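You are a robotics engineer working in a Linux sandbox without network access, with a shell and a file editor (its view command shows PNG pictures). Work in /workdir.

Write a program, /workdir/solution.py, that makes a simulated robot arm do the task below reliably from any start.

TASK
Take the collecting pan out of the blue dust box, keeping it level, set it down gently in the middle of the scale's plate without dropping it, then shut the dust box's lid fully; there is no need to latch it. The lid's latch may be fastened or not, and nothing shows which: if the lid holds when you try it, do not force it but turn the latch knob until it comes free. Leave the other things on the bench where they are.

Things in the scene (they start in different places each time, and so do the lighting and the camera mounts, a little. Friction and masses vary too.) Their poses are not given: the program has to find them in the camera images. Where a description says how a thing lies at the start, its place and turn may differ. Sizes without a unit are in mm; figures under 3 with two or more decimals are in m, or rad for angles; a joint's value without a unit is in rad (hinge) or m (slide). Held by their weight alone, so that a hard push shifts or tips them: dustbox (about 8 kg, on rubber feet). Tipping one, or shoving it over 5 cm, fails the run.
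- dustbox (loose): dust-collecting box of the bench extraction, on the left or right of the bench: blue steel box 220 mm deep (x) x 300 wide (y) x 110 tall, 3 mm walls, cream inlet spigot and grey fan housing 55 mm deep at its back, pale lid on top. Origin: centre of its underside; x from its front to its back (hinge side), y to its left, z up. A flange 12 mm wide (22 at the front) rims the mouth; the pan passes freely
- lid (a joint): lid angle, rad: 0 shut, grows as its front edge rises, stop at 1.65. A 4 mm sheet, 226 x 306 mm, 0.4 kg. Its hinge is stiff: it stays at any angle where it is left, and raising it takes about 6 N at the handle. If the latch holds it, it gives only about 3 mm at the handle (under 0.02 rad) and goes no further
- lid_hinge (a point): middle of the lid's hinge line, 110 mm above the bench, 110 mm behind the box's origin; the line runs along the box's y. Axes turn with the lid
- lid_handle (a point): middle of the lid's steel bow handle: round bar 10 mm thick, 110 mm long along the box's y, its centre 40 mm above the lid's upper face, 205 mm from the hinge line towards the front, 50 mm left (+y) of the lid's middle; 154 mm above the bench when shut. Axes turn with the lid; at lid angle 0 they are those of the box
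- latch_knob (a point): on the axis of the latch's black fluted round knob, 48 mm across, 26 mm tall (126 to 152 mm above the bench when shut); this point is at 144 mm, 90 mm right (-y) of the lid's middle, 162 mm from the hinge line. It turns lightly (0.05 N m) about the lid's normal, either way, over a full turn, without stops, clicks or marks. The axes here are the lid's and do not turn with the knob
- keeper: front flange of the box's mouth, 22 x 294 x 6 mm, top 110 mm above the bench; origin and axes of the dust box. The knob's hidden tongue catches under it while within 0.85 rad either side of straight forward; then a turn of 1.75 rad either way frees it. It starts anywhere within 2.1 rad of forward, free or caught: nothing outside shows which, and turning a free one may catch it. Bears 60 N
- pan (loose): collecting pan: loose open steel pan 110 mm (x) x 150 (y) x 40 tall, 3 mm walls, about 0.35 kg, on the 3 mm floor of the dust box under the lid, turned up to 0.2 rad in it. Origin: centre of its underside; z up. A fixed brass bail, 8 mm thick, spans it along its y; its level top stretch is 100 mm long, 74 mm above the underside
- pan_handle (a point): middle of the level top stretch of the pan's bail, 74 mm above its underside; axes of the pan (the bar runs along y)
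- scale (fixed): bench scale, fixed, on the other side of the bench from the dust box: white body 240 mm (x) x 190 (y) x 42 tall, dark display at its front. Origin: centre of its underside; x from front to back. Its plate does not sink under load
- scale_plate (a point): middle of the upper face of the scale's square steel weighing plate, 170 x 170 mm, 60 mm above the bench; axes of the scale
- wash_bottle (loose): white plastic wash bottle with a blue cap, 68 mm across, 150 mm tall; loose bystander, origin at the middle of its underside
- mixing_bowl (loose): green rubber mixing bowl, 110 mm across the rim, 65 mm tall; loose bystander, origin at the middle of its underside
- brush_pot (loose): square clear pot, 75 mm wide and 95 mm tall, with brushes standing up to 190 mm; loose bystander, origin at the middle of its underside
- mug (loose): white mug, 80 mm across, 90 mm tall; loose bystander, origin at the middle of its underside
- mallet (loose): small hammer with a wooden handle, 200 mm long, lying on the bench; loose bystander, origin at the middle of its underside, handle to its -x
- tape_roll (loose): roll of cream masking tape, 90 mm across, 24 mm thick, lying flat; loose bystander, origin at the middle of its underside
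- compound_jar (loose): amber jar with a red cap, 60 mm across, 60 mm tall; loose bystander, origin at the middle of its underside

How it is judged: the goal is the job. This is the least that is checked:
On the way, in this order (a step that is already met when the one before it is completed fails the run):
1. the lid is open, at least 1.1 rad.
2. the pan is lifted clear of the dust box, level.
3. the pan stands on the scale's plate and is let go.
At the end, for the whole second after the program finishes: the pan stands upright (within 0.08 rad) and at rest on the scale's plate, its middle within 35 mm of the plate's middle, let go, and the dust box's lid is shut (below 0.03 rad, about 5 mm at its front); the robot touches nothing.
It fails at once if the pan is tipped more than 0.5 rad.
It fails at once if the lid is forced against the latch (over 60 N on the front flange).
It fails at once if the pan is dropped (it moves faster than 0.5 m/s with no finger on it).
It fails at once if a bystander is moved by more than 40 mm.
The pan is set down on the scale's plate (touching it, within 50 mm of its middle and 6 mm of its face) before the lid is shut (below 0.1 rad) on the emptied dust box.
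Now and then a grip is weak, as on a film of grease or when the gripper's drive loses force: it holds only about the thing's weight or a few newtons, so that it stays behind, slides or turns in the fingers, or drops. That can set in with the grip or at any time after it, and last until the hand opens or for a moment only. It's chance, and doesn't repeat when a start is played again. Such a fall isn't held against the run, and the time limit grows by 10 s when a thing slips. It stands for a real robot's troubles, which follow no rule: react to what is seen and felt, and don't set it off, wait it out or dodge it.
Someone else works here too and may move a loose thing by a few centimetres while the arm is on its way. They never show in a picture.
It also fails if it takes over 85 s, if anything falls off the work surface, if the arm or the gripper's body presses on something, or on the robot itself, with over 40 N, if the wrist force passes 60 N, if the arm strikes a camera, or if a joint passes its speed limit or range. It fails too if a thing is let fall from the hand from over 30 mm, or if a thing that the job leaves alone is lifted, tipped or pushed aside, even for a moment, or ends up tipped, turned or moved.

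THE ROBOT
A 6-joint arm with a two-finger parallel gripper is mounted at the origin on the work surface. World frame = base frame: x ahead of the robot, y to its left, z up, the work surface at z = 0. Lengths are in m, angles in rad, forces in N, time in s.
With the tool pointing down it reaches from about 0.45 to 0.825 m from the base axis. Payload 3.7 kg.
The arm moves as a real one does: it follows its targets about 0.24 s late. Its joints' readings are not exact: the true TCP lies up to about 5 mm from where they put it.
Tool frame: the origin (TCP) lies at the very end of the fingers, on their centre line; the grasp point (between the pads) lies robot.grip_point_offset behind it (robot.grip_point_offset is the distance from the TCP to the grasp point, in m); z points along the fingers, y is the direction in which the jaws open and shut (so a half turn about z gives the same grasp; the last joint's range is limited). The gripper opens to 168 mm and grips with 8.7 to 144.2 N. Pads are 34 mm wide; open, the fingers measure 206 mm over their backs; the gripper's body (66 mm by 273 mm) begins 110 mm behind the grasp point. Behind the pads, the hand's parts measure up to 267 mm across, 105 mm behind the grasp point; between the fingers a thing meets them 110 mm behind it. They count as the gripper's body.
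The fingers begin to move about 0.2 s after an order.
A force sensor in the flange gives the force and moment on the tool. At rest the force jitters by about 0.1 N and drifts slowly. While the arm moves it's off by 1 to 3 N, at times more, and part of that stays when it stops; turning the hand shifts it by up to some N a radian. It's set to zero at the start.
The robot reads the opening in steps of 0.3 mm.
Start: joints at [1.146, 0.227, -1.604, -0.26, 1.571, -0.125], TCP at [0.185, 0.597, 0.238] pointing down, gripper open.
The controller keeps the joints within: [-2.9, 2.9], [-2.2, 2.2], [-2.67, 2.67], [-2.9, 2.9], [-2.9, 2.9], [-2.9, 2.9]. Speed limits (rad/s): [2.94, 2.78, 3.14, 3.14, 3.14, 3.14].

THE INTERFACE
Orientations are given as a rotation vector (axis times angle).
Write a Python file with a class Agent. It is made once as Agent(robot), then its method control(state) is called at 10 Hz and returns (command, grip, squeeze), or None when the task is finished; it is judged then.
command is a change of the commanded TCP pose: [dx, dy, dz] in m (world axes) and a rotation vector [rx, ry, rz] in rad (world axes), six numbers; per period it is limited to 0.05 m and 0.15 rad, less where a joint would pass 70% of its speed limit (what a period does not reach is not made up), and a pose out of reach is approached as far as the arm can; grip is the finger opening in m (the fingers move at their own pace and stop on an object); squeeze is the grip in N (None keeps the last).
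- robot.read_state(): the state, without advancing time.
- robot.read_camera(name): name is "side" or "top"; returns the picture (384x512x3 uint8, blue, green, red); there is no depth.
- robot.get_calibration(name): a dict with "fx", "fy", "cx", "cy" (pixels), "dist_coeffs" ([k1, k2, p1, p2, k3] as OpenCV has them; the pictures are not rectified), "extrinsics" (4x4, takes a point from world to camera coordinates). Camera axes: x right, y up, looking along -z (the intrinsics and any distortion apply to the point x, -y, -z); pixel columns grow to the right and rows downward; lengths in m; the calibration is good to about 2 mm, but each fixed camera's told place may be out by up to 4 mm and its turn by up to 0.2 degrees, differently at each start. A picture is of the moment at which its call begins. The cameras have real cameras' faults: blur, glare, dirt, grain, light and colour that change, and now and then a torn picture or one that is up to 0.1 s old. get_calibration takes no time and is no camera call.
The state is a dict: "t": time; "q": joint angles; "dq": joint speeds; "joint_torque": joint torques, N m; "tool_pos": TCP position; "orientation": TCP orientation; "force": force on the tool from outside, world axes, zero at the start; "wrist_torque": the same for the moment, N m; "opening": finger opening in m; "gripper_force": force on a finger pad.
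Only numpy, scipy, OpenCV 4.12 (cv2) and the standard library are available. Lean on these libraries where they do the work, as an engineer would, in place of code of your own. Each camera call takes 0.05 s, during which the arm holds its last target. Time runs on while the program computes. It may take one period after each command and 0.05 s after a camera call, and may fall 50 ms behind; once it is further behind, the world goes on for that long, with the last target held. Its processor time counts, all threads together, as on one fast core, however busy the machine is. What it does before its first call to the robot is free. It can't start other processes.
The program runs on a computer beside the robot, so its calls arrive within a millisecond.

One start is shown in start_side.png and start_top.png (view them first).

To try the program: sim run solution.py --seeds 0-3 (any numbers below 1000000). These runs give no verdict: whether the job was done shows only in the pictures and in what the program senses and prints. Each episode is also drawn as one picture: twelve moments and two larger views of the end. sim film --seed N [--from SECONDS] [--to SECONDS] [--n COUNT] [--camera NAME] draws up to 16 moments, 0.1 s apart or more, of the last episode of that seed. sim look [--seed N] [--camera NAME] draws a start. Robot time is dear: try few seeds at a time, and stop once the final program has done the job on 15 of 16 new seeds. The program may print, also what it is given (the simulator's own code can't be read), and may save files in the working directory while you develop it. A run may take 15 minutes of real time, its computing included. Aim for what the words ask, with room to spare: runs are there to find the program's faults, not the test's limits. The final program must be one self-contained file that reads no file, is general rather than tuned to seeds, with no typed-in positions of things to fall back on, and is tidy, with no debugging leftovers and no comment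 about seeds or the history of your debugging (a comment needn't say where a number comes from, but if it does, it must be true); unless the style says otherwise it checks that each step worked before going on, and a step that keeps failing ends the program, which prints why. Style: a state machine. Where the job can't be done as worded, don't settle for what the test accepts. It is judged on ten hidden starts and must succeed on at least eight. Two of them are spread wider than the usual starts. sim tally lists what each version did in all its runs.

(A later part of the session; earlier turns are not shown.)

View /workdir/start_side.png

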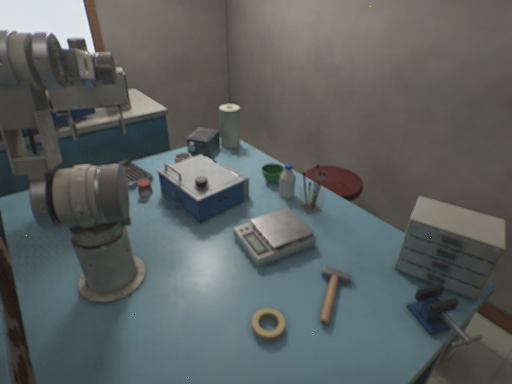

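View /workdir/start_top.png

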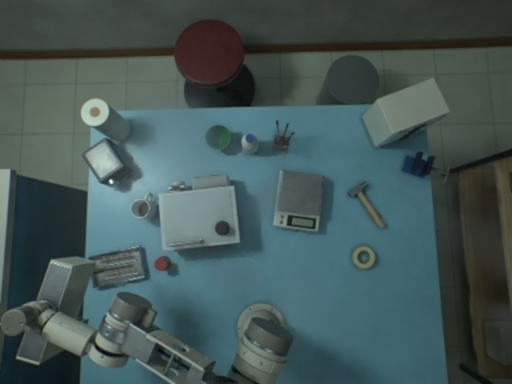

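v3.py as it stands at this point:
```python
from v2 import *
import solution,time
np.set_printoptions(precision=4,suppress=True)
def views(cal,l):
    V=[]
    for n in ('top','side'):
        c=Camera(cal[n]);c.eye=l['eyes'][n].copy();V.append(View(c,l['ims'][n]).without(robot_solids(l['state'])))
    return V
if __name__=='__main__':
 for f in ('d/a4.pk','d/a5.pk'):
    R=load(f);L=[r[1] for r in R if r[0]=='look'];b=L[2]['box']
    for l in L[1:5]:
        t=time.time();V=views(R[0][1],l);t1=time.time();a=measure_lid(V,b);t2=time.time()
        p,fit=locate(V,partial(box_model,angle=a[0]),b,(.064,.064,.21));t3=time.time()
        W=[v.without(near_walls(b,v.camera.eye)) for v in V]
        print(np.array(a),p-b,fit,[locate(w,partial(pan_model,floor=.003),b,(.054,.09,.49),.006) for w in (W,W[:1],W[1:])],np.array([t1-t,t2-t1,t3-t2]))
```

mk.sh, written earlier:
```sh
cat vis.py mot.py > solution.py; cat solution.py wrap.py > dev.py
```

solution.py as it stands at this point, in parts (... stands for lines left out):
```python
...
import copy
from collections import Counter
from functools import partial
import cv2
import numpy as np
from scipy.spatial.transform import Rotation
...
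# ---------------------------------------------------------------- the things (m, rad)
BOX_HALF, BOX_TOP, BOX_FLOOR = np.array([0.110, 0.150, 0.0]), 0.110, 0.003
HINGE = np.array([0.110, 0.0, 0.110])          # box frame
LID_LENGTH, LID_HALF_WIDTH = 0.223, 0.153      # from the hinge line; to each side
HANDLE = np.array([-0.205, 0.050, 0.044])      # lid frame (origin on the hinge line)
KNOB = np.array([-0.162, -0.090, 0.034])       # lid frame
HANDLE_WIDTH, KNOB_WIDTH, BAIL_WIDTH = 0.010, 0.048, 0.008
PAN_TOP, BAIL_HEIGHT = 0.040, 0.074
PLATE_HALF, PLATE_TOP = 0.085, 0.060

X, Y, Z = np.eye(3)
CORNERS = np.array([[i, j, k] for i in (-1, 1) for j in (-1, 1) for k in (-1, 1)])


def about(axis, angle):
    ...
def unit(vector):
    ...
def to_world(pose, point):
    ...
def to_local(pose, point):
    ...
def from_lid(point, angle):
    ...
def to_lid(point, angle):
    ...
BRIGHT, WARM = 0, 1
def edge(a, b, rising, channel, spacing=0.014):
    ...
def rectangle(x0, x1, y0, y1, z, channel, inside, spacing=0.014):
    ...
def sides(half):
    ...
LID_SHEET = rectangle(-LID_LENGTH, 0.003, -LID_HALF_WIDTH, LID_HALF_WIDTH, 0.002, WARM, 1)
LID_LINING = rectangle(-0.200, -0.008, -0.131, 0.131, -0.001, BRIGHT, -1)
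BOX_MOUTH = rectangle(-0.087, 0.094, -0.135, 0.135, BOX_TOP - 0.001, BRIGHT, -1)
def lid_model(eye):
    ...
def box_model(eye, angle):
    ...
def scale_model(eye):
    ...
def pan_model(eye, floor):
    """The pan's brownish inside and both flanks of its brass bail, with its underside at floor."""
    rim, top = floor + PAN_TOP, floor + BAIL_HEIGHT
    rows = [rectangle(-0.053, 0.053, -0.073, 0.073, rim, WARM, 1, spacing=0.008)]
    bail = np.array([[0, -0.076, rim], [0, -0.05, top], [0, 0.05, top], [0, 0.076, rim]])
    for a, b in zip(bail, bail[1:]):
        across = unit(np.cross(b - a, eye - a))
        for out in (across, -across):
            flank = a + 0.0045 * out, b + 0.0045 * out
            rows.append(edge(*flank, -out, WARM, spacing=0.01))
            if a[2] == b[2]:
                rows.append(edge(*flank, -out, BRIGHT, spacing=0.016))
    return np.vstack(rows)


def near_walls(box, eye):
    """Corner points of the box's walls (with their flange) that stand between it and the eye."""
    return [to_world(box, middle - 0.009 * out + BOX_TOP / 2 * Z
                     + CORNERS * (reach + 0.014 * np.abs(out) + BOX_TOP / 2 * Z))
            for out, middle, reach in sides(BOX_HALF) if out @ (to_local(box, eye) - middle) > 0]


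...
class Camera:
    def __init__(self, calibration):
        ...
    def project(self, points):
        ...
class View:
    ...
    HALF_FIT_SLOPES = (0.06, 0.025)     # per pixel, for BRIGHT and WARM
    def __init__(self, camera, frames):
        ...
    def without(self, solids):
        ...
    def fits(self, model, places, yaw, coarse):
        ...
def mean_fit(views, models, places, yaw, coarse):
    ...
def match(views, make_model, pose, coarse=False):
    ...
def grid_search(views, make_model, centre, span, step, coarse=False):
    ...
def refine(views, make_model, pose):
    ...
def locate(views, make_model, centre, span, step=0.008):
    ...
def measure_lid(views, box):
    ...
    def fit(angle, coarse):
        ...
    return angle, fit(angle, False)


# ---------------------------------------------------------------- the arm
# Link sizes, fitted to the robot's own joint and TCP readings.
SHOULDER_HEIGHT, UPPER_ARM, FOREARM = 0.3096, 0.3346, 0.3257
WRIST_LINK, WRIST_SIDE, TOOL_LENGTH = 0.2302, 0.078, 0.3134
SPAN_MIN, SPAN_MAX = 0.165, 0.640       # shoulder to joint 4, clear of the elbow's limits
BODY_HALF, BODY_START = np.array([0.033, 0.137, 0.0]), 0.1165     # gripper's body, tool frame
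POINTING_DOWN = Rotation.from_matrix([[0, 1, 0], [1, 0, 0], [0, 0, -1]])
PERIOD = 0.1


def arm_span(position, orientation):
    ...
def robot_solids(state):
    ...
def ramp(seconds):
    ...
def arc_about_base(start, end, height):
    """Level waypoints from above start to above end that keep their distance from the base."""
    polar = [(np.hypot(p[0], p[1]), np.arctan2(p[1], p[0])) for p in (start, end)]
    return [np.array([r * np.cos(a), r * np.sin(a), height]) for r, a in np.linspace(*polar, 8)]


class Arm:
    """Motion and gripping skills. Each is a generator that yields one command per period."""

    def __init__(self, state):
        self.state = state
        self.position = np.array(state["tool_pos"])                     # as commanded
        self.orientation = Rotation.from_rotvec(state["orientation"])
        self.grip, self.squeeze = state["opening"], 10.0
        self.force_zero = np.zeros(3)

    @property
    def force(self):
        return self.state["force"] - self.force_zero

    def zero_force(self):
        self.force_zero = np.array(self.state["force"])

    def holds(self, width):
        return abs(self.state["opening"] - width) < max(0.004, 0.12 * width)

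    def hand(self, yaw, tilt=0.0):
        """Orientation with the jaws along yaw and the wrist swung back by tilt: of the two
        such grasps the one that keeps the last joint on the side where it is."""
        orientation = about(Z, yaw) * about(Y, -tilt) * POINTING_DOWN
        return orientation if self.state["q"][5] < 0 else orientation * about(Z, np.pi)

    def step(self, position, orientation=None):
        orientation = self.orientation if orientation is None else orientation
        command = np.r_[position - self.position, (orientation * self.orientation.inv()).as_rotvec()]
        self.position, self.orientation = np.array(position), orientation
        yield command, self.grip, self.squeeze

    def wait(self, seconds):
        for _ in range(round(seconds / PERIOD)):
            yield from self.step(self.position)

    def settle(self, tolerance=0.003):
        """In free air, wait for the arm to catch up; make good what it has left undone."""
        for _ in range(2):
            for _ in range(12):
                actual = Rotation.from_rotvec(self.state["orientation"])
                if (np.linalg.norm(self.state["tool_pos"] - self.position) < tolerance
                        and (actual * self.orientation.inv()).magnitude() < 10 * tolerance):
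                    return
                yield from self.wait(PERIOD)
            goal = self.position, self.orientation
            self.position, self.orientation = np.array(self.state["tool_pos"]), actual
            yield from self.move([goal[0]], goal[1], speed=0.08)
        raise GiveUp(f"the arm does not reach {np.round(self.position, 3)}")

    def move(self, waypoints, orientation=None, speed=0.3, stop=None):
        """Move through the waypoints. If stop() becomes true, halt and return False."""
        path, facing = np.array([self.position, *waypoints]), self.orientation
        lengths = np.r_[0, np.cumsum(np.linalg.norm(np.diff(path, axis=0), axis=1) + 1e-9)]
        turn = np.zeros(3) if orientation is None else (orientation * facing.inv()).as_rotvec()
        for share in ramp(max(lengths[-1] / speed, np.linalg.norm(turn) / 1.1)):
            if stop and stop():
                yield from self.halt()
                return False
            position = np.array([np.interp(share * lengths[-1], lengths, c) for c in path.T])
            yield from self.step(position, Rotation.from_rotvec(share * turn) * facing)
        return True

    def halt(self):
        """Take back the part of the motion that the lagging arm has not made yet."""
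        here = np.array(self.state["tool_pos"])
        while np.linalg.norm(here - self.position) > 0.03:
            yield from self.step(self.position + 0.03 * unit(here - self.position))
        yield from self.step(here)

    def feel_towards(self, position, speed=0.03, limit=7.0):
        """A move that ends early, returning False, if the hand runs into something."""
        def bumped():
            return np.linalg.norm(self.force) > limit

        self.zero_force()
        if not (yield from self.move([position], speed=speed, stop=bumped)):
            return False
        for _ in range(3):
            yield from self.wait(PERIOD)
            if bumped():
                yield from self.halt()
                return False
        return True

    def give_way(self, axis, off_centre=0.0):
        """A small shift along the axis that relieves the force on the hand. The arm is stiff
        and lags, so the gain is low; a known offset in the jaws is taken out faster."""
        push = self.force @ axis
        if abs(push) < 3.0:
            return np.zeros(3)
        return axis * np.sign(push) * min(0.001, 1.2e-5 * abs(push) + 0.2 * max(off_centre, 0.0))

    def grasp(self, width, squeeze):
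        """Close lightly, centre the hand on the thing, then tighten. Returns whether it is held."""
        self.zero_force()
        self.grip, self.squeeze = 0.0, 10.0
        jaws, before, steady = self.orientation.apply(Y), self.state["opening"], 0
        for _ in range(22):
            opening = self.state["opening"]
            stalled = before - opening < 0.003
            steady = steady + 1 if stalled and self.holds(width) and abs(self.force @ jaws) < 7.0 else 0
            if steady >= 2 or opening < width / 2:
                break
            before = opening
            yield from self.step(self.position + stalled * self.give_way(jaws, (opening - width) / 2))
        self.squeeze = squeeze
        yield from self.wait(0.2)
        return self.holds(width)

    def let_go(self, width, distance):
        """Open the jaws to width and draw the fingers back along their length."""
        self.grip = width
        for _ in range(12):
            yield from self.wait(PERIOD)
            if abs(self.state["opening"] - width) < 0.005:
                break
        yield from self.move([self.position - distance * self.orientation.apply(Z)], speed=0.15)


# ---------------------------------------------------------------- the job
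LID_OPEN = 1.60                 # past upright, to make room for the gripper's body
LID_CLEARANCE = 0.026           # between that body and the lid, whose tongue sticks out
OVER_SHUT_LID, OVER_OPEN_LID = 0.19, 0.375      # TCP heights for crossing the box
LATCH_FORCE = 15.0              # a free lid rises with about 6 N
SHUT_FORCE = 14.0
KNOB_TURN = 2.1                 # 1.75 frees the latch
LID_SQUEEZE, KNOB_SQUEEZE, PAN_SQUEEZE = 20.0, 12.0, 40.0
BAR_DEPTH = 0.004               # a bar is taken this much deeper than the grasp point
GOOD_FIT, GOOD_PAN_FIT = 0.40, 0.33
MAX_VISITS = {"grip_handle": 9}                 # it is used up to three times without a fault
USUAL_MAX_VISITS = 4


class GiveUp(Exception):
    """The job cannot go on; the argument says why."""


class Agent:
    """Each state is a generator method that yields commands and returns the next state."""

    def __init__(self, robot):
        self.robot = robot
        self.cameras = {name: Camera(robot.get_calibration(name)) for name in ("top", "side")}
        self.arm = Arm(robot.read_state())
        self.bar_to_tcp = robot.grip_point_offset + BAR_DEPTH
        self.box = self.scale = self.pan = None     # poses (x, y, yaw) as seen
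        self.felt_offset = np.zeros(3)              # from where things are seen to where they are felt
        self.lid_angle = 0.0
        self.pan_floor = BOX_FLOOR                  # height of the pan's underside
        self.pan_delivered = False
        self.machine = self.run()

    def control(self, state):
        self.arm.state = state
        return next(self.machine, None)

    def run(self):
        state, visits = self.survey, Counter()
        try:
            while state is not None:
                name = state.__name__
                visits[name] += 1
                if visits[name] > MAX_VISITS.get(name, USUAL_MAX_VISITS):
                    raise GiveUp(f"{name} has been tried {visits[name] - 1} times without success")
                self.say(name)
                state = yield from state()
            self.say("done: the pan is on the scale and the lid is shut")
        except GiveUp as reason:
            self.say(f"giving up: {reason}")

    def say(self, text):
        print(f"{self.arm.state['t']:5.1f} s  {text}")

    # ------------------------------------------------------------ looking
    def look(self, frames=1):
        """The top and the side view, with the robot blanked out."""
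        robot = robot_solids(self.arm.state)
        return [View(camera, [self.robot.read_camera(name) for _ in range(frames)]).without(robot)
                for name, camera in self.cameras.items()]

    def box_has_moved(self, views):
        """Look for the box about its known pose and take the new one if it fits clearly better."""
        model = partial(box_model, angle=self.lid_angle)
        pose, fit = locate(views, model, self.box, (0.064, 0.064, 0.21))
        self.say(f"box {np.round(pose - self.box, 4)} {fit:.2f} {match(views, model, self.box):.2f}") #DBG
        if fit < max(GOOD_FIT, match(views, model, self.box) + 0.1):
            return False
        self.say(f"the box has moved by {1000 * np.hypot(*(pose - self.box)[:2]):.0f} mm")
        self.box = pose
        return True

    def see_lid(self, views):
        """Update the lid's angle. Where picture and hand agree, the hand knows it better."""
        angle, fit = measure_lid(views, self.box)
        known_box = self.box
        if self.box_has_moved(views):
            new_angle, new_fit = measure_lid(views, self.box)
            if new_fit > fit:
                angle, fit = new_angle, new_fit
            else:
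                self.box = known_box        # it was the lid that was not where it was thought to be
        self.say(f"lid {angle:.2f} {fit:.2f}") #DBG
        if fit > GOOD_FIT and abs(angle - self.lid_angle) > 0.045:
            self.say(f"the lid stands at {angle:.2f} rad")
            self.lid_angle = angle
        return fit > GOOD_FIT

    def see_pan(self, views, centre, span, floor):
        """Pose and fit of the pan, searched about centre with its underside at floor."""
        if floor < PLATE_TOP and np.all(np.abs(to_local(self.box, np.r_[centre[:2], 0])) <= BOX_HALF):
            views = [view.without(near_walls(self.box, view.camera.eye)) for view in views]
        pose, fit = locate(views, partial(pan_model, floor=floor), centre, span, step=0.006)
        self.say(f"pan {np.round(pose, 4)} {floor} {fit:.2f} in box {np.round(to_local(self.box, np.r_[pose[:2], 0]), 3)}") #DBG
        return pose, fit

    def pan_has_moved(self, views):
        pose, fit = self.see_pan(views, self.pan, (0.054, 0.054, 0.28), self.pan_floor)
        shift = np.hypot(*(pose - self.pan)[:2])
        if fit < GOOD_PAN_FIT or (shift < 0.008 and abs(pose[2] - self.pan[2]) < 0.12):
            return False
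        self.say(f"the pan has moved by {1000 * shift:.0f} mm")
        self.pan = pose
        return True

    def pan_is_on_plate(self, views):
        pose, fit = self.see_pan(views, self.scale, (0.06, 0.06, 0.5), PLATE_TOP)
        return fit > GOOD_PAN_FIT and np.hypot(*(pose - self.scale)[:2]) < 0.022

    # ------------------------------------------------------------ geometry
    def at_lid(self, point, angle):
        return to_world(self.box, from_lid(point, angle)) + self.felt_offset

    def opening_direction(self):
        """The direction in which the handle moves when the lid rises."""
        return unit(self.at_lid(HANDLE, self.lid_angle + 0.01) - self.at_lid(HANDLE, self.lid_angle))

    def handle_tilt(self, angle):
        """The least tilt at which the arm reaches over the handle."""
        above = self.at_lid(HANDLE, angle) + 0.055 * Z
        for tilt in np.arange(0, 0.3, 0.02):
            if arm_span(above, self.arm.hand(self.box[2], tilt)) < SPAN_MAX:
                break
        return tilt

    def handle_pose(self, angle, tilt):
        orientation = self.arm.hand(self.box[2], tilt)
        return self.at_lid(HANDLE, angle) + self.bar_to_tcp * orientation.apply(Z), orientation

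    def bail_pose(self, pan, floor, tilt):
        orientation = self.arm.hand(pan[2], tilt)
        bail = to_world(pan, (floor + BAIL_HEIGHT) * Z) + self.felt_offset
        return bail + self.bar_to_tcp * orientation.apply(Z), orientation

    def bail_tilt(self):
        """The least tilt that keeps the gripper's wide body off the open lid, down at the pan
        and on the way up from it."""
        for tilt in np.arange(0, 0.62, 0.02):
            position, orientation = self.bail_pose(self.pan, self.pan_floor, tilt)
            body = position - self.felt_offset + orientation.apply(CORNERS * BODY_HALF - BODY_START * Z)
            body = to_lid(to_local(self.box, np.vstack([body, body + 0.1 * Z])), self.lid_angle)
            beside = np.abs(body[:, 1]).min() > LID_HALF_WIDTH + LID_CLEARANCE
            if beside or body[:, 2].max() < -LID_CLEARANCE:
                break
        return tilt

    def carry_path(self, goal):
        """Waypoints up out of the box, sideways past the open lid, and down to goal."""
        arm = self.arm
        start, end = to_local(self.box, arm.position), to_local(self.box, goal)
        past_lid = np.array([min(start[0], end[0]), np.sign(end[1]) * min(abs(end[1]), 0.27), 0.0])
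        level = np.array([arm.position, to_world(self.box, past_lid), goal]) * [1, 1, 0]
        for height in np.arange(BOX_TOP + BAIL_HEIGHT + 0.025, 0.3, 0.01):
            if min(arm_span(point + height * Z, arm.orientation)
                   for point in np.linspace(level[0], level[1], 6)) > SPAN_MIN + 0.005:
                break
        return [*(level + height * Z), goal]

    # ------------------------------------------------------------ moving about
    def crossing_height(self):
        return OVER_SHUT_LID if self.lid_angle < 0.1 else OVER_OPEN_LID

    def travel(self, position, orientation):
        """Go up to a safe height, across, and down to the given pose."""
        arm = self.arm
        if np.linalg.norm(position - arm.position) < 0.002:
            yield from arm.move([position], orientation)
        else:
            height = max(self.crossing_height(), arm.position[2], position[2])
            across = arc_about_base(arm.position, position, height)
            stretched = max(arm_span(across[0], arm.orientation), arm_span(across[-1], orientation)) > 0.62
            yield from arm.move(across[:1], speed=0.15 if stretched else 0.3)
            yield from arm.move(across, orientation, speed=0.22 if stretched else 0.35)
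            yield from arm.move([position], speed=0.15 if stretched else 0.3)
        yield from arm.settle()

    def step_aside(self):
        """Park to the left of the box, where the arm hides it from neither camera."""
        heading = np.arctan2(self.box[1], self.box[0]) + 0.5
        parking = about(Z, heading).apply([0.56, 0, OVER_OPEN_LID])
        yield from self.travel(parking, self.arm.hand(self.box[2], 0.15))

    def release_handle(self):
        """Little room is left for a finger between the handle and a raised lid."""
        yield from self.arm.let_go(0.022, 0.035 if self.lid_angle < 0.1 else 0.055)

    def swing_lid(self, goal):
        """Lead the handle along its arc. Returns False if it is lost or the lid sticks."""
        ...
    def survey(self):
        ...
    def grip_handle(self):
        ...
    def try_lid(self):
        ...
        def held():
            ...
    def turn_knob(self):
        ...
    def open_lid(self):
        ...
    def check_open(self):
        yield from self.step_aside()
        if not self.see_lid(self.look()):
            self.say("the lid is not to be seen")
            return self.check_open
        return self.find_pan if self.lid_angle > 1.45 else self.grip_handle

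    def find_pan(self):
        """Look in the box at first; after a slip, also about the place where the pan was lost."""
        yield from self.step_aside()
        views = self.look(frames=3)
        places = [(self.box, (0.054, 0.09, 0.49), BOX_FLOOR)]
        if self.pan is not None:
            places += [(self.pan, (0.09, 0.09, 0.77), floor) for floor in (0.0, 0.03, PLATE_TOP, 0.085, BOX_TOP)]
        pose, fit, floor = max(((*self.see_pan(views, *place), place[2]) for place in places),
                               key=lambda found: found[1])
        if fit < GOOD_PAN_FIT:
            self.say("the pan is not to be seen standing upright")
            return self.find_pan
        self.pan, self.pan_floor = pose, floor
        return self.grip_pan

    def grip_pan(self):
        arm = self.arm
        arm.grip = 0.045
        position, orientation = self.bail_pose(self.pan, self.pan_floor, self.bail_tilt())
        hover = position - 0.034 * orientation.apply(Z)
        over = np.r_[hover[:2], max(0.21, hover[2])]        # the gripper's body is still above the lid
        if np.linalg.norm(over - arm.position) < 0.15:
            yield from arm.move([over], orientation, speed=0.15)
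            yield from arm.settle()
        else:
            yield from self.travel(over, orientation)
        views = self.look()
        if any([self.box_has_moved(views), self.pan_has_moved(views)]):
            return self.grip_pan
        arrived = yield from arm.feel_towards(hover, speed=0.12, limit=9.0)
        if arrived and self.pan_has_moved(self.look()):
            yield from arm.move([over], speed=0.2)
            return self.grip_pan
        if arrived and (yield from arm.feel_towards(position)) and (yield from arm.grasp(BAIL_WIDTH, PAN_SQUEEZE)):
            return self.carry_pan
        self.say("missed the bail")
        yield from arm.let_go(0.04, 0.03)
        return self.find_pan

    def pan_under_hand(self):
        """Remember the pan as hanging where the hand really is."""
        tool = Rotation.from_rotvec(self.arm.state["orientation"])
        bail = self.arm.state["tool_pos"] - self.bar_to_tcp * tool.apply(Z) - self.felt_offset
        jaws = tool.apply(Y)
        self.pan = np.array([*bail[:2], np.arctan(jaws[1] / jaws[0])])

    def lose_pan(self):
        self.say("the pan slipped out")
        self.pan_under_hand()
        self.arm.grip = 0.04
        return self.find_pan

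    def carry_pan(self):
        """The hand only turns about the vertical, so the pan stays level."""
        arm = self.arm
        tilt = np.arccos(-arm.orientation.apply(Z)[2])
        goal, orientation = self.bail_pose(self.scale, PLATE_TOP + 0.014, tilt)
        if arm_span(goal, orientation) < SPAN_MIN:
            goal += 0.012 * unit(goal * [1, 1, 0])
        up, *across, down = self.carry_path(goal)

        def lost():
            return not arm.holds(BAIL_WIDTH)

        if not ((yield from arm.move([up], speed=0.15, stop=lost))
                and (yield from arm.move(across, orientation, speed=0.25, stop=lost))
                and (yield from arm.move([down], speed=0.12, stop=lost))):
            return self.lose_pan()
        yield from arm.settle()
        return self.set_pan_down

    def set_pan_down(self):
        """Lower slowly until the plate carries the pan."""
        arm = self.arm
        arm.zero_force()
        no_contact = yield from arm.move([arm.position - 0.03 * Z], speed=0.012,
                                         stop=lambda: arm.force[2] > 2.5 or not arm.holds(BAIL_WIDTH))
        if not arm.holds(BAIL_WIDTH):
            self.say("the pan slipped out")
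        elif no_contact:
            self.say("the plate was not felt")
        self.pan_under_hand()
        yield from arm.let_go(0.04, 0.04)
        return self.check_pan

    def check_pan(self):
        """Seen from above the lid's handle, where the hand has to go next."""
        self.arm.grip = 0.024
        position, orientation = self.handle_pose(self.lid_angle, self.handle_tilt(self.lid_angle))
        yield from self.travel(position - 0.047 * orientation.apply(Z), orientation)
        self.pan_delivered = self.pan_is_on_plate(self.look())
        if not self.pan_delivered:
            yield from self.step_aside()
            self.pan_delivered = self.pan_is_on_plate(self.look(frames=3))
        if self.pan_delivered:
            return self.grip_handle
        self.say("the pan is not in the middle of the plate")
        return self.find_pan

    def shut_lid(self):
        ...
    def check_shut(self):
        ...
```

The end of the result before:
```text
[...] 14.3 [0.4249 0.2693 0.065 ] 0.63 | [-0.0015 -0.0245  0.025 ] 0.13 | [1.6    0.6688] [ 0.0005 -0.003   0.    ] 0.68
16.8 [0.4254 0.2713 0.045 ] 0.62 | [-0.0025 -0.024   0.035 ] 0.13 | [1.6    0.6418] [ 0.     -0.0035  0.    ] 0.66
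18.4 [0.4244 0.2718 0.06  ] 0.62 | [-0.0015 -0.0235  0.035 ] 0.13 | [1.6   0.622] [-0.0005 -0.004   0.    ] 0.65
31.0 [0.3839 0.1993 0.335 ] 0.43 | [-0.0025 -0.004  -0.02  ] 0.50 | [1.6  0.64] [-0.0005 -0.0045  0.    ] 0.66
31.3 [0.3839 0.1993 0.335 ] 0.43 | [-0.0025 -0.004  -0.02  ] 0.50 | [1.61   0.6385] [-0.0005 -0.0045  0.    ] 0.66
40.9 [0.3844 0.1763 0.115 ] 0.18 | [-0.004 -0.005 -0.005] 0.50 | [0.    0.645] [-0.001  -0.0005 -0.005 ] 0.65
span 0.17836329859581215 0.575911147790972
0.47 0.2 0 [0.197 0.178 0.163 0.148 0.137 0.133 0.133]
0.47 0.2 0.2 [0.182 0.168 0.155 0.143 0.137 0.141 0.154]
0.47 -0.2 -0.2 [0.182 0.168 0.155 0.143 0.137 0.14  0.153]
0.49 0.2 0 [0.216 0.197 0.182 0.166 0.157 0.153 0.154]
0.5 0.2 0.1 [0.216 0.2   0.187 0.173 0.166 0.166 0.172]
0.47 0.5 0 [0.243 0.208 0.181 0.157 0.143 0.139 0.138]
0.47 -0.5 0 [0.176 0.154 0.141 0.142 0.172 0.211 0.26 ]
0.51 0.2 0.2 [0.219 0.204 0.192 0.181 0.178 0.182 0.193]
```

```bash
cd /workdir; cat > v6.py <<'E'
from v3 import *
import sys,glob
def mk(eye,floor,rw=(.053,.073),rb=None,fw=.0045,fb=.0045,bs=.016,parts='rb'):
    rim, top = floor + PAN_TOP, floor + BAIL_HEIGHT
    rows=[]
    if 'r' in parts:
      rows = [rectangle(-rw[0],rw[0],-rw[1],rw[1], rim, WARM, 1, spacing=0.01)]
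      if rb: rows.append(rectangle(-rb[0],rb[0],-rb[1],rb[1], rim, BRIGHT, -1, spacing=0.012))
    bail = np.array([[0, -0.076, rim], [0, -0.05, top], [0, 0.05, top], [0, 0.076, rim]])
    if 'b' in parts:
     for a, b in zip(bail, bail[1:]):
        across = unit(np.cross(b - a, eye - a))
        for out in (across, -across):
            rows.append(edge(a+fw*out,b+fw*out, -out, WARM, spacing=0.01))
            if a[2] == b[2]: rows.append(edge(a+fb*out,b+fb*out, -out, BRIGHT, spacing=bs))
    return np.vstack(rows)
D=[]
for f,tin,ton in (('d/b12834.pk',(15,30),None),('d/b25304.pk',(29,35),47),('d/b8319.pk',(13,19),30),('d/a4.pk',(16,33),None),('d/a5.pk',(16,33),None)):
    R=load(f);L=[r[1] for r in R if r[0]=='look'];A=[];B=[];N=[]
    for l in L[1:]:
        t=l['state']['t'];b=L[2]['box']
        if not(tin[0]<t<tin[1] or (ton and t>ton)):continue
        V=views(R[0][1],l);W=[v.without(near_walls(b,v.camera.eye)) for v in V]
        if t<tin[1]:A.append((W,b))
        else:
            B.append((V,l['scale']))
            if l['lid']>1:N.append((W,b))
    D.append((A,B,N))
for kw in (dict(),dict(rw=(.05,.07),fw=.006),dict(rw=(.05,.07),fw=.006,bs=.007),dict(rw=(.051,.071),rb=(.05,.07),fw=.006,bs=.007),dict(rw=(.053,.073),rb=(.051,.071),fw=.007,fb=.005,bs=.007)):
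    print(kw)
    m=partial(mk,floor=.003,**kw)
    for A,B,N in D:
        r=[locate(W,m,b,(.054,.09,.49),.006) for W,b in A];P=np.array([x[0] for x in r])
        s=[locate(V,partial(mk,floor=.06,**kw),c,(.06,.06,.5),.006) for V,c in B]
        n=[locate(W,m,b,(.054,.09,.49),.006) for W,b in N]
        print('  ',P.mean(0),P.std(0),'%.2f/%.2f'%(min(x[1] for x in r),min(match(a[0],partial(m,parts='b'),x[0]) for a,x in zip(A,r))),np.mean([x[0]-c for x,(V,c) in zip(s,B)],0) if B else '',['%.2f/%.2f'%(x[1],match(a[0],partial(mk,floor=.06,parts='b',**kw),x[0])) for a,x in zip(B,s)],['%.2f/%.2f'%(x[1],match(a[0],partial(m,parts='b'),x[0])) for a,x in zip(N,n)])
E
python3 v6.py
```

```text
{}
   [ 0.4874 -0.2608  0.0119] [0.0021 0.0041 0.0332] 0.63/0.50  [] []
   [ 0.5699 -0.2109 -0.0863] [0.003  0.0019 0.0442] 0.61/0.46 [-0.0071 -0.0109  0.0788] ['0.50/0.44', '0.53/0.49', '0.50/0.43', '0.48/0.38'] ['0.43/0.52', '0.20/0.19', '0.42/0.49']
   [0.4251 0.2692 0.0512] [0.0003 0.001  0.0134] 0.61/0.46 [-0.003  -0.0047 -0.01  ] ['0.50/0.45', '0.50/0.44', '0.49/0.40'] ['0.41/0.30', '0.40/0.25']
   [ 0.5265 -0.0829 -0.112 ] [0.001  0.0013 0.0157] 0.61/0.48  [] []
   [ 0.5816  0.1645 -0.08  ] [0.0002 0.0008 0.0055] 0.60/0.50  [] []
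{'rw': (0.05, 0.07), 'fw': 0.006}
   [ 0.488  -0.26    0.0144] [0.0018 0.0048 0.0504] 0.65/0.53  [] []
   [ 0.5704 -0.2131 -0.0913] [0.0031 0.0026 0.0404] 0.62/0.50 [-0.0066 -0.0114  0.0837] ['0.53/0.46', '0.54/0.49', '0.52/0.45', '0.50/0.40'] ['0.42/0.48', '0.23/0.23', '0.44/0.53']
   [0.4264 0.2697 0.0638] [0.0012 0.0024 0.0265] 0.60/0.48 [-0.0013 -0.0042 -0.0283] ['0.53/0.49', '0.53/0.50', '0.52/0.47'] ['0.39/0.38', '0.44/0.31']
   [ 0.5272 -0.0829 -0.1   ] [0.0013 0.0015 0.0241] 0.61/0.51  [] []
   [ 0.5822  0.167  -0.084 ] [0.0007 0.0048 0.0058] 0.59/0.51  [] []
{'rw': (0.05, 0.07), 'fw': 0.006, 'bs': 0.007}
   [ 0.4881 -0.2603  0.0025] [0.0015 0.0052 0.0415] 0.65/0.54  [] []
   [ 0.5693 -0.2135 -0.0688] [0.0006 0.0021 0.0074] 0.63/0.55 [-0.006  -0.0115  0.0688] ['0.53/0.48', '0.54/0.51', '0.52/0.47', '0.50/0.41'] ['0.43/0.50', '0.23/0.27', '0.43/0.49']
   [0.4263 0.2699 0.0625] [0.001  0.0023 0.0266] 0.59/0.51 [-0.0007 -0.004  -0.0367] ['0.54/0.53', '0.54/0.53', '0.53/0.51'] ['0.43/0.50', '0.41/0.50']
   [ 0.5277 -0.081  -0.108 ] [0.0008 0.0026 0.0189] 0.63/0.55  [] []
   [ 0.5832  0.1719 -0.092 ] [0.0005 0.0011 0.0024] 0.60/0.55  [] []
{'rw': (0.051, 0.071), 'rb': (0.05, 0.07), 'fw': 0.006, 'bs': 0.007}
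   [ 0.4859 -0.2596  0.0281] [0.0006 0.0016 0.0156] 0.56/0.51  [] []
   [ 0.5692 -0.2152 -0.0813] [0.0008 0.0026 0.0074] 0.54/0.54 [-0.004  -0.0049  0.0663] ['0.53/0.47', '0.54/0.49', '0.52/0.46', '0.50/0.42'] ['0.34/0.48', '0.19/0.26', '0.35/0.49']
   [0.4244 0.2712 0.0788] [0.0009 0.0006 0.0152] 0.49/0.51 [0.0007 0.0005 0.    ] ['0.54/0.54', '0.54/0.54', '0.53/0.53'] ['0.35/0.50', '0.33/0.50']
   [ 0.5276 -0.079  -0.114 ] [0.0006 0.0004 0.0183] 0.52/0.55  [] []
   [ 0.5811  0.1647 -0.086 ] [0.0002 0.0005 0.002 ] 0.45/0.54  [] []
{'rw': (0.053, 0.073), 'rb': (0.051, 0.071), 'fw': 0.007, 'fb': 0.005, 'bs': 0.007}
   [ 0.4856 -0.259   0.0106] [0.0004 0.0008 0.0073] 0.58/0.53  [] []
   [ 0.5693 -0.2152 -0.09  ] [0.001  0.0015 0.0087] 0.56/0.57 [-0.002  -0.0018  0.0238] ['0.55/0.51', '0.55/0.54', '0.54/0.50', '0.51/0.45'] ['0.33/0.46', '0.20/0.29', '0.34/0.48']
   [0.4248 0.2725 0.06  ] [0.0002 0.002  0.0035] 0.50/0.53 [ 0.0007  0.0015 -0.0083] ['0.54/0.56', '0.54/0.56', '0.54/0.55'] ['0.35/0.50', '0.32/0.48']
   [ 0.528  -0.0786 -0.122 ] [0.0002 0.0002 0.0108] 0.53/0.58  [] []
   [ 0.5813  0.1658 -0.086 ] [0.0004 0.0007 0.0037] 0.46/0.56  [] []
```

```bash
cd /workdir; python3 - <<'E'
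s=open('solution.py').read()
def rep(a,b):
    global s
    assert s.count(a)==1,(s.count(a),a)
    s=s.replace(a,b)
def between(a,b,new):
    global s
    i=s.index(a);j=s.index(b,i);s=s[:i]+new+s[j:]
between("    rows = [rectangle(-0.053","def near_walls",'''    rows = [rectangle(-0.053, 0.053, -0.073, 0.073, rim, WARM, 1, spacing=0.01),
            rectangle(-0.051, 0.051, -0.071, 0.071, rim, BRIGHT, -1, spacing=0.012)]
    bail = np.array([[0, -0.076, rim], [0, -0.05, top], [0, 0.05, top], [0, 0.076, rim]])
    for a, b in zip(bail, bail[1:]):
        across = unit(np.cross(b - a, eye - a))
        for out in (across, -across):       # blur widens the bail, its colour most of all
            rows.append(edge(a + 0.007 * out, b + 0.007 * out, -out, WARM, spacing=0.01))
            if a[2] == b[2]:
                rows.append(edge(a + 0.005 * out, b + 0.005 * out, -out, BRIGHT, spacing=0.007))
    return np.vstack(rows)


''')
rep("The pan's brownish inside","The pan's dark, brownish inside")
rep("PAN_TOP, BAIL_HEIGHT = 0.040, 0.074","PAN_HALF, PAN_TOP, BAIL_HEIGHT = np.array([0.055, 0.075, 0.0]), 0.040, 0.074")
rep("SPAN_MIN, SPAN_MAX = 0.165, 0.640","SPAN_MIN, SPAN_MAX = 0.163, 0.640")
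between("    def hand(self","    def step(",'''    def hand(self, yaw, tilt=0.0, lean=0.0):
        """Orientation with the jaws along yaw, the wrist swung back by tilt and to the right
        by lean: of the two such grasps, the one that keeps the last joint on its side."""
        orientation = about(Z, yaw) * about(Y, -tilt) * about(X, lean) * POINTING_DOWN
        return orientation if self.state["q"][5] < 0 else orientation * about(Z, np.pi)

''')
rep('''        self.squeeze = squeeze
        yield from self.wait(0.2)
''','''        self.squeeze = squeeze
        yield from self.step(self.position + jaws * (jaws @ (self.state["tool_pos"] - self.position)))
        yield from self.wait(0.2)
''')
rep("max(0.004, 0.12 * width)","max(0.004, 0.15 * width)")
rep("SHUT_FORCE = 14.0","SHUT_FORCE = 11.0\nPLATE_FORCE = 4.5               # a little over the pan's weight")
rep("20.0, 12.0, 40.0","20.0, 12.0, 28.0")
rep("0.40, 0.33","0.40, 0.30")
between("    def see_pan(","    # ------------------------------------------------------------ geometry",'''    def pan_views(self, views, pose, floor):
        """The views without the near walls of the box, if the pan is in it."""
        if floor < BOX_TOP and np.all(np.abs(to_local(self.box, pose * [1, 1, 0])) <= BOX_HALF):
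            return [view.without(near_walls(self.box, view.camera.eye)) for view in views]
        return views

    def see_pan(self, views, centre, span, floor):
        """Pose and fit of the pan, searched about centre with its underside at floor."""
        pose, fit = locate(self.pan_views(views, centre, floor), partial(pan_model, floor=floor),
                           centre, span, step=0.006)
        beyond_wall = np.abs(to_local(self.box, pose * [1, 1, 0])) - BOX_HALF
        in_wall = floor < BOX_TOP and np.any(beyond_wall[:2] > 0.005 - PAN_HALF[:2]) and np.all(beyond_wall < 0.045)
        self.say(f"pan {np.round(pose, 4)} {floor} {fit:.2f} {in_wall} in box {np.round(to_local(self.box, np.r_[pose[:2], 0]), 3)} scale {np.round(pose - self.scale, 3)}") #DBG
        return pose, 0.0 if in_wall else fit

    def pan_has_moved(self, views):
        """Look for the pan about its known pose and take the new one if it fits clearly better."""
        pose, fit = self.see_pan(views, self.pan, (0.054, 0.054, 0.28), self.pan_floor)
        known_fit = match(self.pan_views(views, self.pan, self.pan_floor),
                          partial(pan_model, floor=self.pan_floor), self.pan)
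        if fit < max(GOOD_PAN_FIT, known_fit + 0.1):
            return False
        self.say(f"the pan has moved by {1000 * np.hypot(*(pose - self.pan)[:2]):.0f} mm")
        self.pan = pose
        return True

    def pan_is_on_plate(self, views, tolerance):
        pose, fit = self.see_pan(views, self.scale, (0.06, 0.06, 0.63), PLATE_TOP)
        return fit > GOOD_PAN_FIT and np.hypot(*(pose - self.scale)[:2]) < tolerance

''')
between("    def bail_pose(","    # ------------------------------------------------------------ moving about",'''    def at_bail(self, pan, floor, orientation):
        """TCP position for holding the bail of a pan that stands at this place."""
        bail = to_world(pan, (floor + BAIL_HEIGHT) * Z) + self.felt_offset
        return bail + self.bar_to_tcp * orientation.apply(Z)

    def body_clears_lid(self, position, orientation):
        """Whether the gripper's wide body stays off the lid, here and on the way up."""
        body = position - self.felt_offset + orientation.apply(CORNERS * BODY_HALF - BODY_START * Z)
        body = to_lid(to_local(self.box, np.vstack([body, body + 0.1 * Z])), self.lid_angle)
        beside = np.abs(body[:, 1]).min() > LID_HALF_WIDTH + LID_CLEARANCE
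        return beside or body[:, 2].max() < -LID_CLEARANCE

    def bail_grasp(self):
        """The most upright grasp that clears the lid. If that folds the arm up too far, the
        hand also leans sideways, which moves the wrist away from the base."""
        for lean in (0, 0.1, -0.1, 0.2, -0.2, 0.3, -0.3, 0.4, -0.4):
            for tilt in np.arange(0, 0.75, 0.02):
                orientation = self.arm.hand(self.pan[2], tilt, lean)
                position = self.at_bail(self.pan, self.pan_floor, orientation)
                if self.body_clears_lid(position, orientation):
                    break
            if arm_span(position, orientation) > SPAN_MIN:
                return position, orientation
        raise GiveUp("the pan is too close to the base to be reached past the lid")

    def plate_pose(self):
        """TCP pose with the held pan on the plate, as square to it as the arm's reach allows."""
        for twist in (0, 0.15, -0.15, 0.3, -0.3, 0.45, -0.45, 0.6, -0.6):
            orientation = about(Z, self.scale[2] + twist - self.pan[2]) * self.arm.orientation
            position = self.at_bail(self.scale, PLATE_TOP, orientation)
            if arm_span(position, orientation) > SPAN_MIN:
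                return position, orientation
        raise GiveUp("the scale is too close to the base to be reached with this grasp")

    def carry_path(self, goal, orientation):
        """Level waypoints from above the hand, sideways past the open lid, to above goal."""
        arm = self.arm
        start, end = to_local(self.box, arm.position), to_local(self.box, goal)
        past_lid = np.array([min(start[0], end[0]), np.sign(end[1]) * min(abs(end[1]), 0.27), 0.0])
        level = np.array([arm.position, to_world(self.box, past_lid), goal]) * [1, 1, 0]
        samples = np.vstack([np.linspace(a, b, 5) for a, b in zip(level, level[1:])])
        lowest = max(BOX_TOP, self.pan_floor) + BAIL_HEIGHT + 0.025
        for height in np.arange(lowest, 0.36, 0.01):
            if all(arm_span(point + height * Z, facing) > SPAN_MIN
                   for point in samples for facing in (arm.orientation, orientation)):
                break
        return level + height * Z

''')
between("            stretched = max(","        yield from arm.settle()",'''            rising, sinking = (0.16 if arm_span(*pose) > 0.61 else 0.35     # slowly if near full stretch
                               for pose in ((across[0], arm.orientation), (across[-1], orientation)))
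            if height > arm.position[2] + 0.002:
                yield from arm.move(across[:1], speed=rising)
            yield from arm.move(across, orientation, speed=0.4 if rising == sinking > 0.3 else 0.3)
            if height > position[2] + 0.002:
                yield from arm.move([position], speed=sinking)
            else:
                yield from arm.step(position)
''')
between("    def step_aside(","    def release_handle",'''    def step_aside(self, thing):
        """Park to the left of a thing, where the arm hides it from neither camera."""
        heading = np.arctan2(thing[1], thing[0]) + 0.5
        parking = about(Z, heading).apply([0.56, 0, OVER_OPEN_LID])
        yield from self.travel(parking, self.arm.hand(self.box[2], 0.2))

''')
rep('''        yield from self.step_aside()
        if not self.see_lid(self.look()):''','''        yield from self.step_aside(self.box)
        if not self.see_lid(self.look()):''')
between('''        """Look in the box at first''',"        pose, fit, floor = max",'''        """Look in the box at first; after a slip, also about the place where the pan was lost."""
        yield from self.step_aside(self.box if self.pan is None else self.pan)
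        views = self.look(frames=3)
        places = [(self.box, (0.048, 0.072, 0.49), BOX_FLOOR)]
        if self.pan is not None:
            places += [(self.pan, (0.09, 0.09, 0.7), floor) for floor in (0.0, 0.03, PLATE_TOP, 0.085, BOX_TOP)]
''')
rep("self.bail_pose(self.pan, self.pan_floor, self.bail_tilt())","self.bail_grasp()")
between("    def pan_under_hand","    def check_pan",'''    def lose_pan(self):
        """The pan is gone from the fingers: remember where they really were, and look there."""
        self.say("the pan slipped out")
        tool = Rotation.from_rotvec(self.arm.state["orientation"])
        bail = self.arm.state["tool_pos"] - self.bar_to_tcp * tool.apply(Z) - self.felt_offset
        jaws = tool.apply(Y)
        self.pan = np.array([*bail[:2], np.arctan(jaws[1] / jaws[0])])
        self.arm.grip = 0.04
        return self.find_pan

    def carry_pan(self):
        """The hand only turns about the vertical, so the pan stays level."""
        arm = self.arm
        goal, orientation = self.plate_pose()
        up, *across = self.carry_path(goal, orientation)

        def lost():
            return not arm.holds(BAIL_WIDTH)

        if ((yield from arm.move([up], speed=0.15, stop=lost))
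                and (yield from arm.move(across, orientation, speed=0.25, stop=lost))
                and (yield from arm.move([goal + 0.018 * Z], speed=0.1, stop=lost))):
            return self.set_pan_down
        return self.lose_pan()

    def set_pan_down(self):
        """Lower slowly until the plate is felt to carry the pan, and only then let go."""
        arm = self.arm
        yield from arm.wait(0.6)
        arm.zero_force()
        in_the_air = yield from arm.move([arm.position - 0.035 * Z], speed=0.013,
                                         stop=lambda: arm.force[2] > PLATE_FORCE or not arm.holds(BAIL_WIDTH))
        if in_the_air:      # too low for that: the bail has slid up between the fingers
            self.say("the plate was not felt")
        yield from arm.let_go(0.04, 0.04)
        self.pan = self.scale.copy()
        return self.check_pan

''')
rep("self.pan_delivered = self.pan_is_on_plate(self.look())","self.pan_delivered = self.pan_is_on_plate(self.look(), 0.02)")
rep('''            yield from self.step_aside()
            self.pan_delivered = self.pan_is_on_plate(self.look(frames=3))''','''            yield from self.step_aside(self.scale)
            self.pan_delivered = self.pan_is_on_plate(self.look(frames=3), 0.022)''')
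rep('''            yield from self.step_aside()
            return self.check_shut''','''            yield from self.step_aside(self.box)
            return self.check_shut''')
open('solution.py','w').write(s)
E
sh mk.sh; sim run dev.py --seeds 0; sim run dev.py --seeds 6-8
```

```text
seed 0: ran (42.82 s, 0.62 s of it while the program computed)
  peaks (forces smoothed over 0.04 s; joint_speed as a share of its limit): {'wrist_N': 38.07, 'joint_speed': 0.41}
  printed:
    d/r12834.pk
      0.0 s  survey
      0.0 s  box at [ 0.476 -0.286 -0.12 ], scale's plate at [0.551 0.218 0.15 ]
      0.0 s  grip_handle
      4.1 s  box [0.    0.    0.005] 0.63 0.63
      7.5 s  offset [ 0.0026 -0.0003  0.    ]
      7.5 s  try_lid
      9.2 s  open_lid
     13.1 s  check_open
     14.5 s  box [0.002  0.0005 0.    ] 0.77 0.76
     14.5 s  lid 1.61 0.77
     14.5 s  find_pan
     14.8 s  pan [ 0.4862 -0.2601  0.005 ] 0.003 0.58 False in box [0.007 0.027 0.   ] scale [-0.065 -0.479 -0.145]
     14.8 s  grip_pan
     16.8 s  box [0.0015 0.     0.    ] 0.75 0.74
     16.8 s  pan [ 0.4858 -0.2591  0.01  ] 0.003 0.58 False in box [0.006 0.027 0.   ] scale [-0.065 -0.478 -0.14 ]
     18.4 s  pan [ 0.4852 -0.2581  0.02  ] 0.003 0.58 False in box [0.006 0.028 0.   ] scale [-0.066 -0.477 -0.13 ]
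     21.1 s  carry_pan
     25.2 s  set_pan_down
     28.6 s  check_pan
     31.4 s  pan [0.5528 0.2184 0.155 ] 0.06 0.47 False in box [0.016 0.51  0.   ] scale [0.002 0.    0.005]
     31.4 s  grip_handle
     31.8 s  box [0.0015 0.0005 0.    ] 0.75 0.74
     34.8 s  offset [-0.0001  0.      0.    ]
     34.8 s  shut_lid
     39.8 s  gap -0.0014
     40.5 s  check_shut
     41.2 s  box [ 0.     -0.0005  0.005 ] 0.64 0.64
     41.2 s  lid 0.00 0.64
     41.2 s  done: the pan is on the scale and the lid is shut
seed 0 drawn, picture: /workdir/pics/film_17_0.png
1 run
seed 6: ran (42.61 s, 0.61 s of it while the program computed)
  peaks (forces smoothed over 0.04 s; joint_speed as a share of its limit): {'wrist_N': 36.99, 'joint_speed': 0.39}
  printed:
    d/r25332.pk
      0.0 s  survey
      0.0 s  box at [ 0.499 -0.218 -0.03 ], scale's plate at [ 0.557  0.19  -0.125]
      0.0 s  grip_handle
      3.9 s  box [ 0.    -0.001  0.   ] 0.64 0.63
      7.4 s  offset [ 0.0035 -0.0001  0.    ]
      7.4 s  try_lid
      9.1 s  open_lid
     13.0 s  check_open
     14.4 s  box [0.0015 0.     0.    ] 0.74 0.73
     14.4 s  lid 1.61 0.74
     14.4 s  find_pan
     14.7 s  pan [ 0.4889 -0.2516 -0.23  ] 0.003 0.53 False in box [-0.009 -0.034  0.   ] scale [-0.068 -0.442 -0.105]
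     14.7 s  grip_pan
     17.0 s  box [0.001  0.0005 0.005 ] 0.72 0.71
     17.0 s  pan [ 0.4874 -0.2546 -0.225 ] 0.003 0.57 False in box [-0.011 -0.037  0.   ] scale [-0.07  -0.445 -0.1  ]
     18.5 s  pan [ 0.4864 -0.2556 -0.135 ] 0.003 0.56 False in box [-0.012 -0.038  0.   ] scale [-0.071 -0.446 -0.01 ]
     21.3 s  carry_pan
     25.3 s  set_pan_down
     28.6 s  check_pan
     31.2 s  pan [ 0.5574  0.1879 -0.135 ] 0.06 0.56 False in box [0.046 0.408 0.   ] scale [ 0.    -0.003 -0.01 ]
     31.2 s  grip_handle
     31.5 s  box [0.001 0.    0.   ] 0.71 0.71
     34.5 s  offset [-0.0001  0.      0.    ]
     34.5 s  shut_lid
     39.6 s  gap -0.0022
     40.3 s  check_shut
     41.0 s  box [ 0.     -0.0005  0.    ] 0.63 0.63
     41.0 s  lid 0.00 0.63
     41.0 s  done: the pan is on the scale and the lid is shut
seed 7: ran (57.05 s, 0.65 s of it while the program computed)
  peaks (forces smoothed over 0.04 s; joint_speed as a share of its limit): {'wrist_N': 33.51, 'joint_speed': 0.42}
  printed:
    d/r7004.pk
      0.0 s  survey
      0.0 s  box at [ 0.502  0.298 -0.065], scale's plate at [ 0.541 -0.159  0.22 ]
      0.0 s  grip_handle
      2.9 s  box [ 0.     -0.0005  0.005 ] 0.59 0.59
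      6.3 s  offset [ 0.0035 -0.0002  0.    ]
      6.3 s  try_lid
      7.3 s  the latch holds the lid
      8.2 s  turn_knob
      9.3 s  box [0.     0.0005 0.005 ] 0.60 0.60
     15.6 s  grip_handle
     17.4 s  box [ 0.0005 -0.001   0.    ] 0.59 0.59
     20.1 s  offset [-0.0002  0.      0.    ]
     20.1 s  try_lid
     21.8 s  open_lid
     25.6 s  check_open
     27.9 s  box [0.0005 0.     0.005 ] 0.77 0.77
     27.9 s  lid 1.60 0.77
     27.9 s  find_pan
     28.2 s  pan [ 0.4962  0.2834 -0.155 ] 0.003 0.47 False in box [-0.005 -0.015  0.   ] scale [-0.045  0.442 -0.375]
     28.2 s  grip_pan
     30.6 s  box [ 0.0005 -0.001   0.005 ] 0.73 0.73
     30.6 s  pan [ 0.4967  0.2874 -0.135 ] 0.003 0.46 False in box [-0.004 -0.011  0.   ] scale [-0.044  0.446 -0.355]
     32.1 s  pan [ 0.4932  0.2854 -0.04  ] 0.003 0.46 False in box [-0.008 -0.013  0.   ] scale [-0.048  0.444 -0.26 ]
     34.9 s  carry_pan
     38.9 s  set_pan_down
     42.0 s  check_pan
     45.5 s  pan [ 0.5402 -0.156   0.255 ] 0.06 0.54 False in box [ 0.068 -0.451  0.   ] scale [-0.     0.003  0.035]
     45.5 s  grip_handle
     45.8 s  box [-0.001 -0.001  0.   ] 0.74 0.74
     48.8 s  offset [-0.0001  0.      0.    ]
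     48.8 s  shut_lid
     54.0 s  gap -0.0036
     54.8 s  check_shut
     55.5 s  box [ 0.     -0.0005  0.005 ] 0.58 0.58
     55.5 s  lid 0.00 0.58
     55.5 s  done: the pan is on the scale and the lid is shut
seed 8: ran (42.15 s, 0.45 s of it while the program computed)
  peaks (forces smoothed over 0.04 s; joint_speed as a share of its limit): {'wrist_N': 40.45, 'joint_speed': 0.4}
  printed:
    d/r36845.pk
      0.0 s  survey
      0.0 s  box at [ 0.49  -0.223  0.065], scale's plate at [ 0.553  0.181 -0.075]
      0.0 s  grip_handle
      4.0 s  box [0. 0. 0.] 0.66 0.66
      7.5 s  offset [0.0042 0.0003 0.    ]
      7.5 s  try_lid
      9.2 s  open_lid
     13.2 s  check_open
     14.4 s  box [0.0015 0.     0.    ] 0.75 0.74
     14.4 s  lid 1.61 0.74
     14.4 s  find_pan
     14.8 s  pan [ 0.4892 -0.2421 -0.05  ] 0.003 0.55 False in box [-0.002 -0.019  0.   ] scale [-0.064 -0.424  0.025]
     14.8 s  grip_pan
     16.9 s  box [0.001 0.    0.   ] 0.73 0.73
     16.9 s  pan [ 0.4892 -0.2451 -0.045 ] 0.003 0.54 False in box [-0.002 -0.022  0.   ] scale [-0.064 -0.426  0.03 ]
     18.4 s  pan [ 0.4886 -0.2511 -0.05  ] 0.003 0.57 False in box [-0.003 -0.028  0.   ] scale [-0.065 -0.432  0.025]
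     21.1 s  carry_pan
     25.1 s  set_pan_down
     28.4 s  check_pan
     30.9 s  pan [ 0.5552  0.1819 -0.095 ] 0.06 0.52 False in box [0.092 0.399 0.   ] scale [ 0.002  0.001 -0.02 ]
     30.9 s  grip_handle
     31.2 s  box [0.0015 0.     0.    ] 0.72 0.71
     34.2 s  offset [-0. -0.  0.]
     34.2 s  shut_lid
     39.1 s  gap -0.0004
     39.9 s  check_shut
     40.5 s  box [ 0.0005 -0.0005  0.    ] 0.64 0.64
     40.5 s  lid 0.00 0.64
     40.5 s  done: the pan is on the scale and the lid is shut
seed 6 drawn, picture: /workdir/pics/film_20_6.png
seed 7 drawn, picture: /workdir/pics/film_20_7.png
seed 8 drawn, picture: /workdir/pics/film_20_8.png
3 run
```

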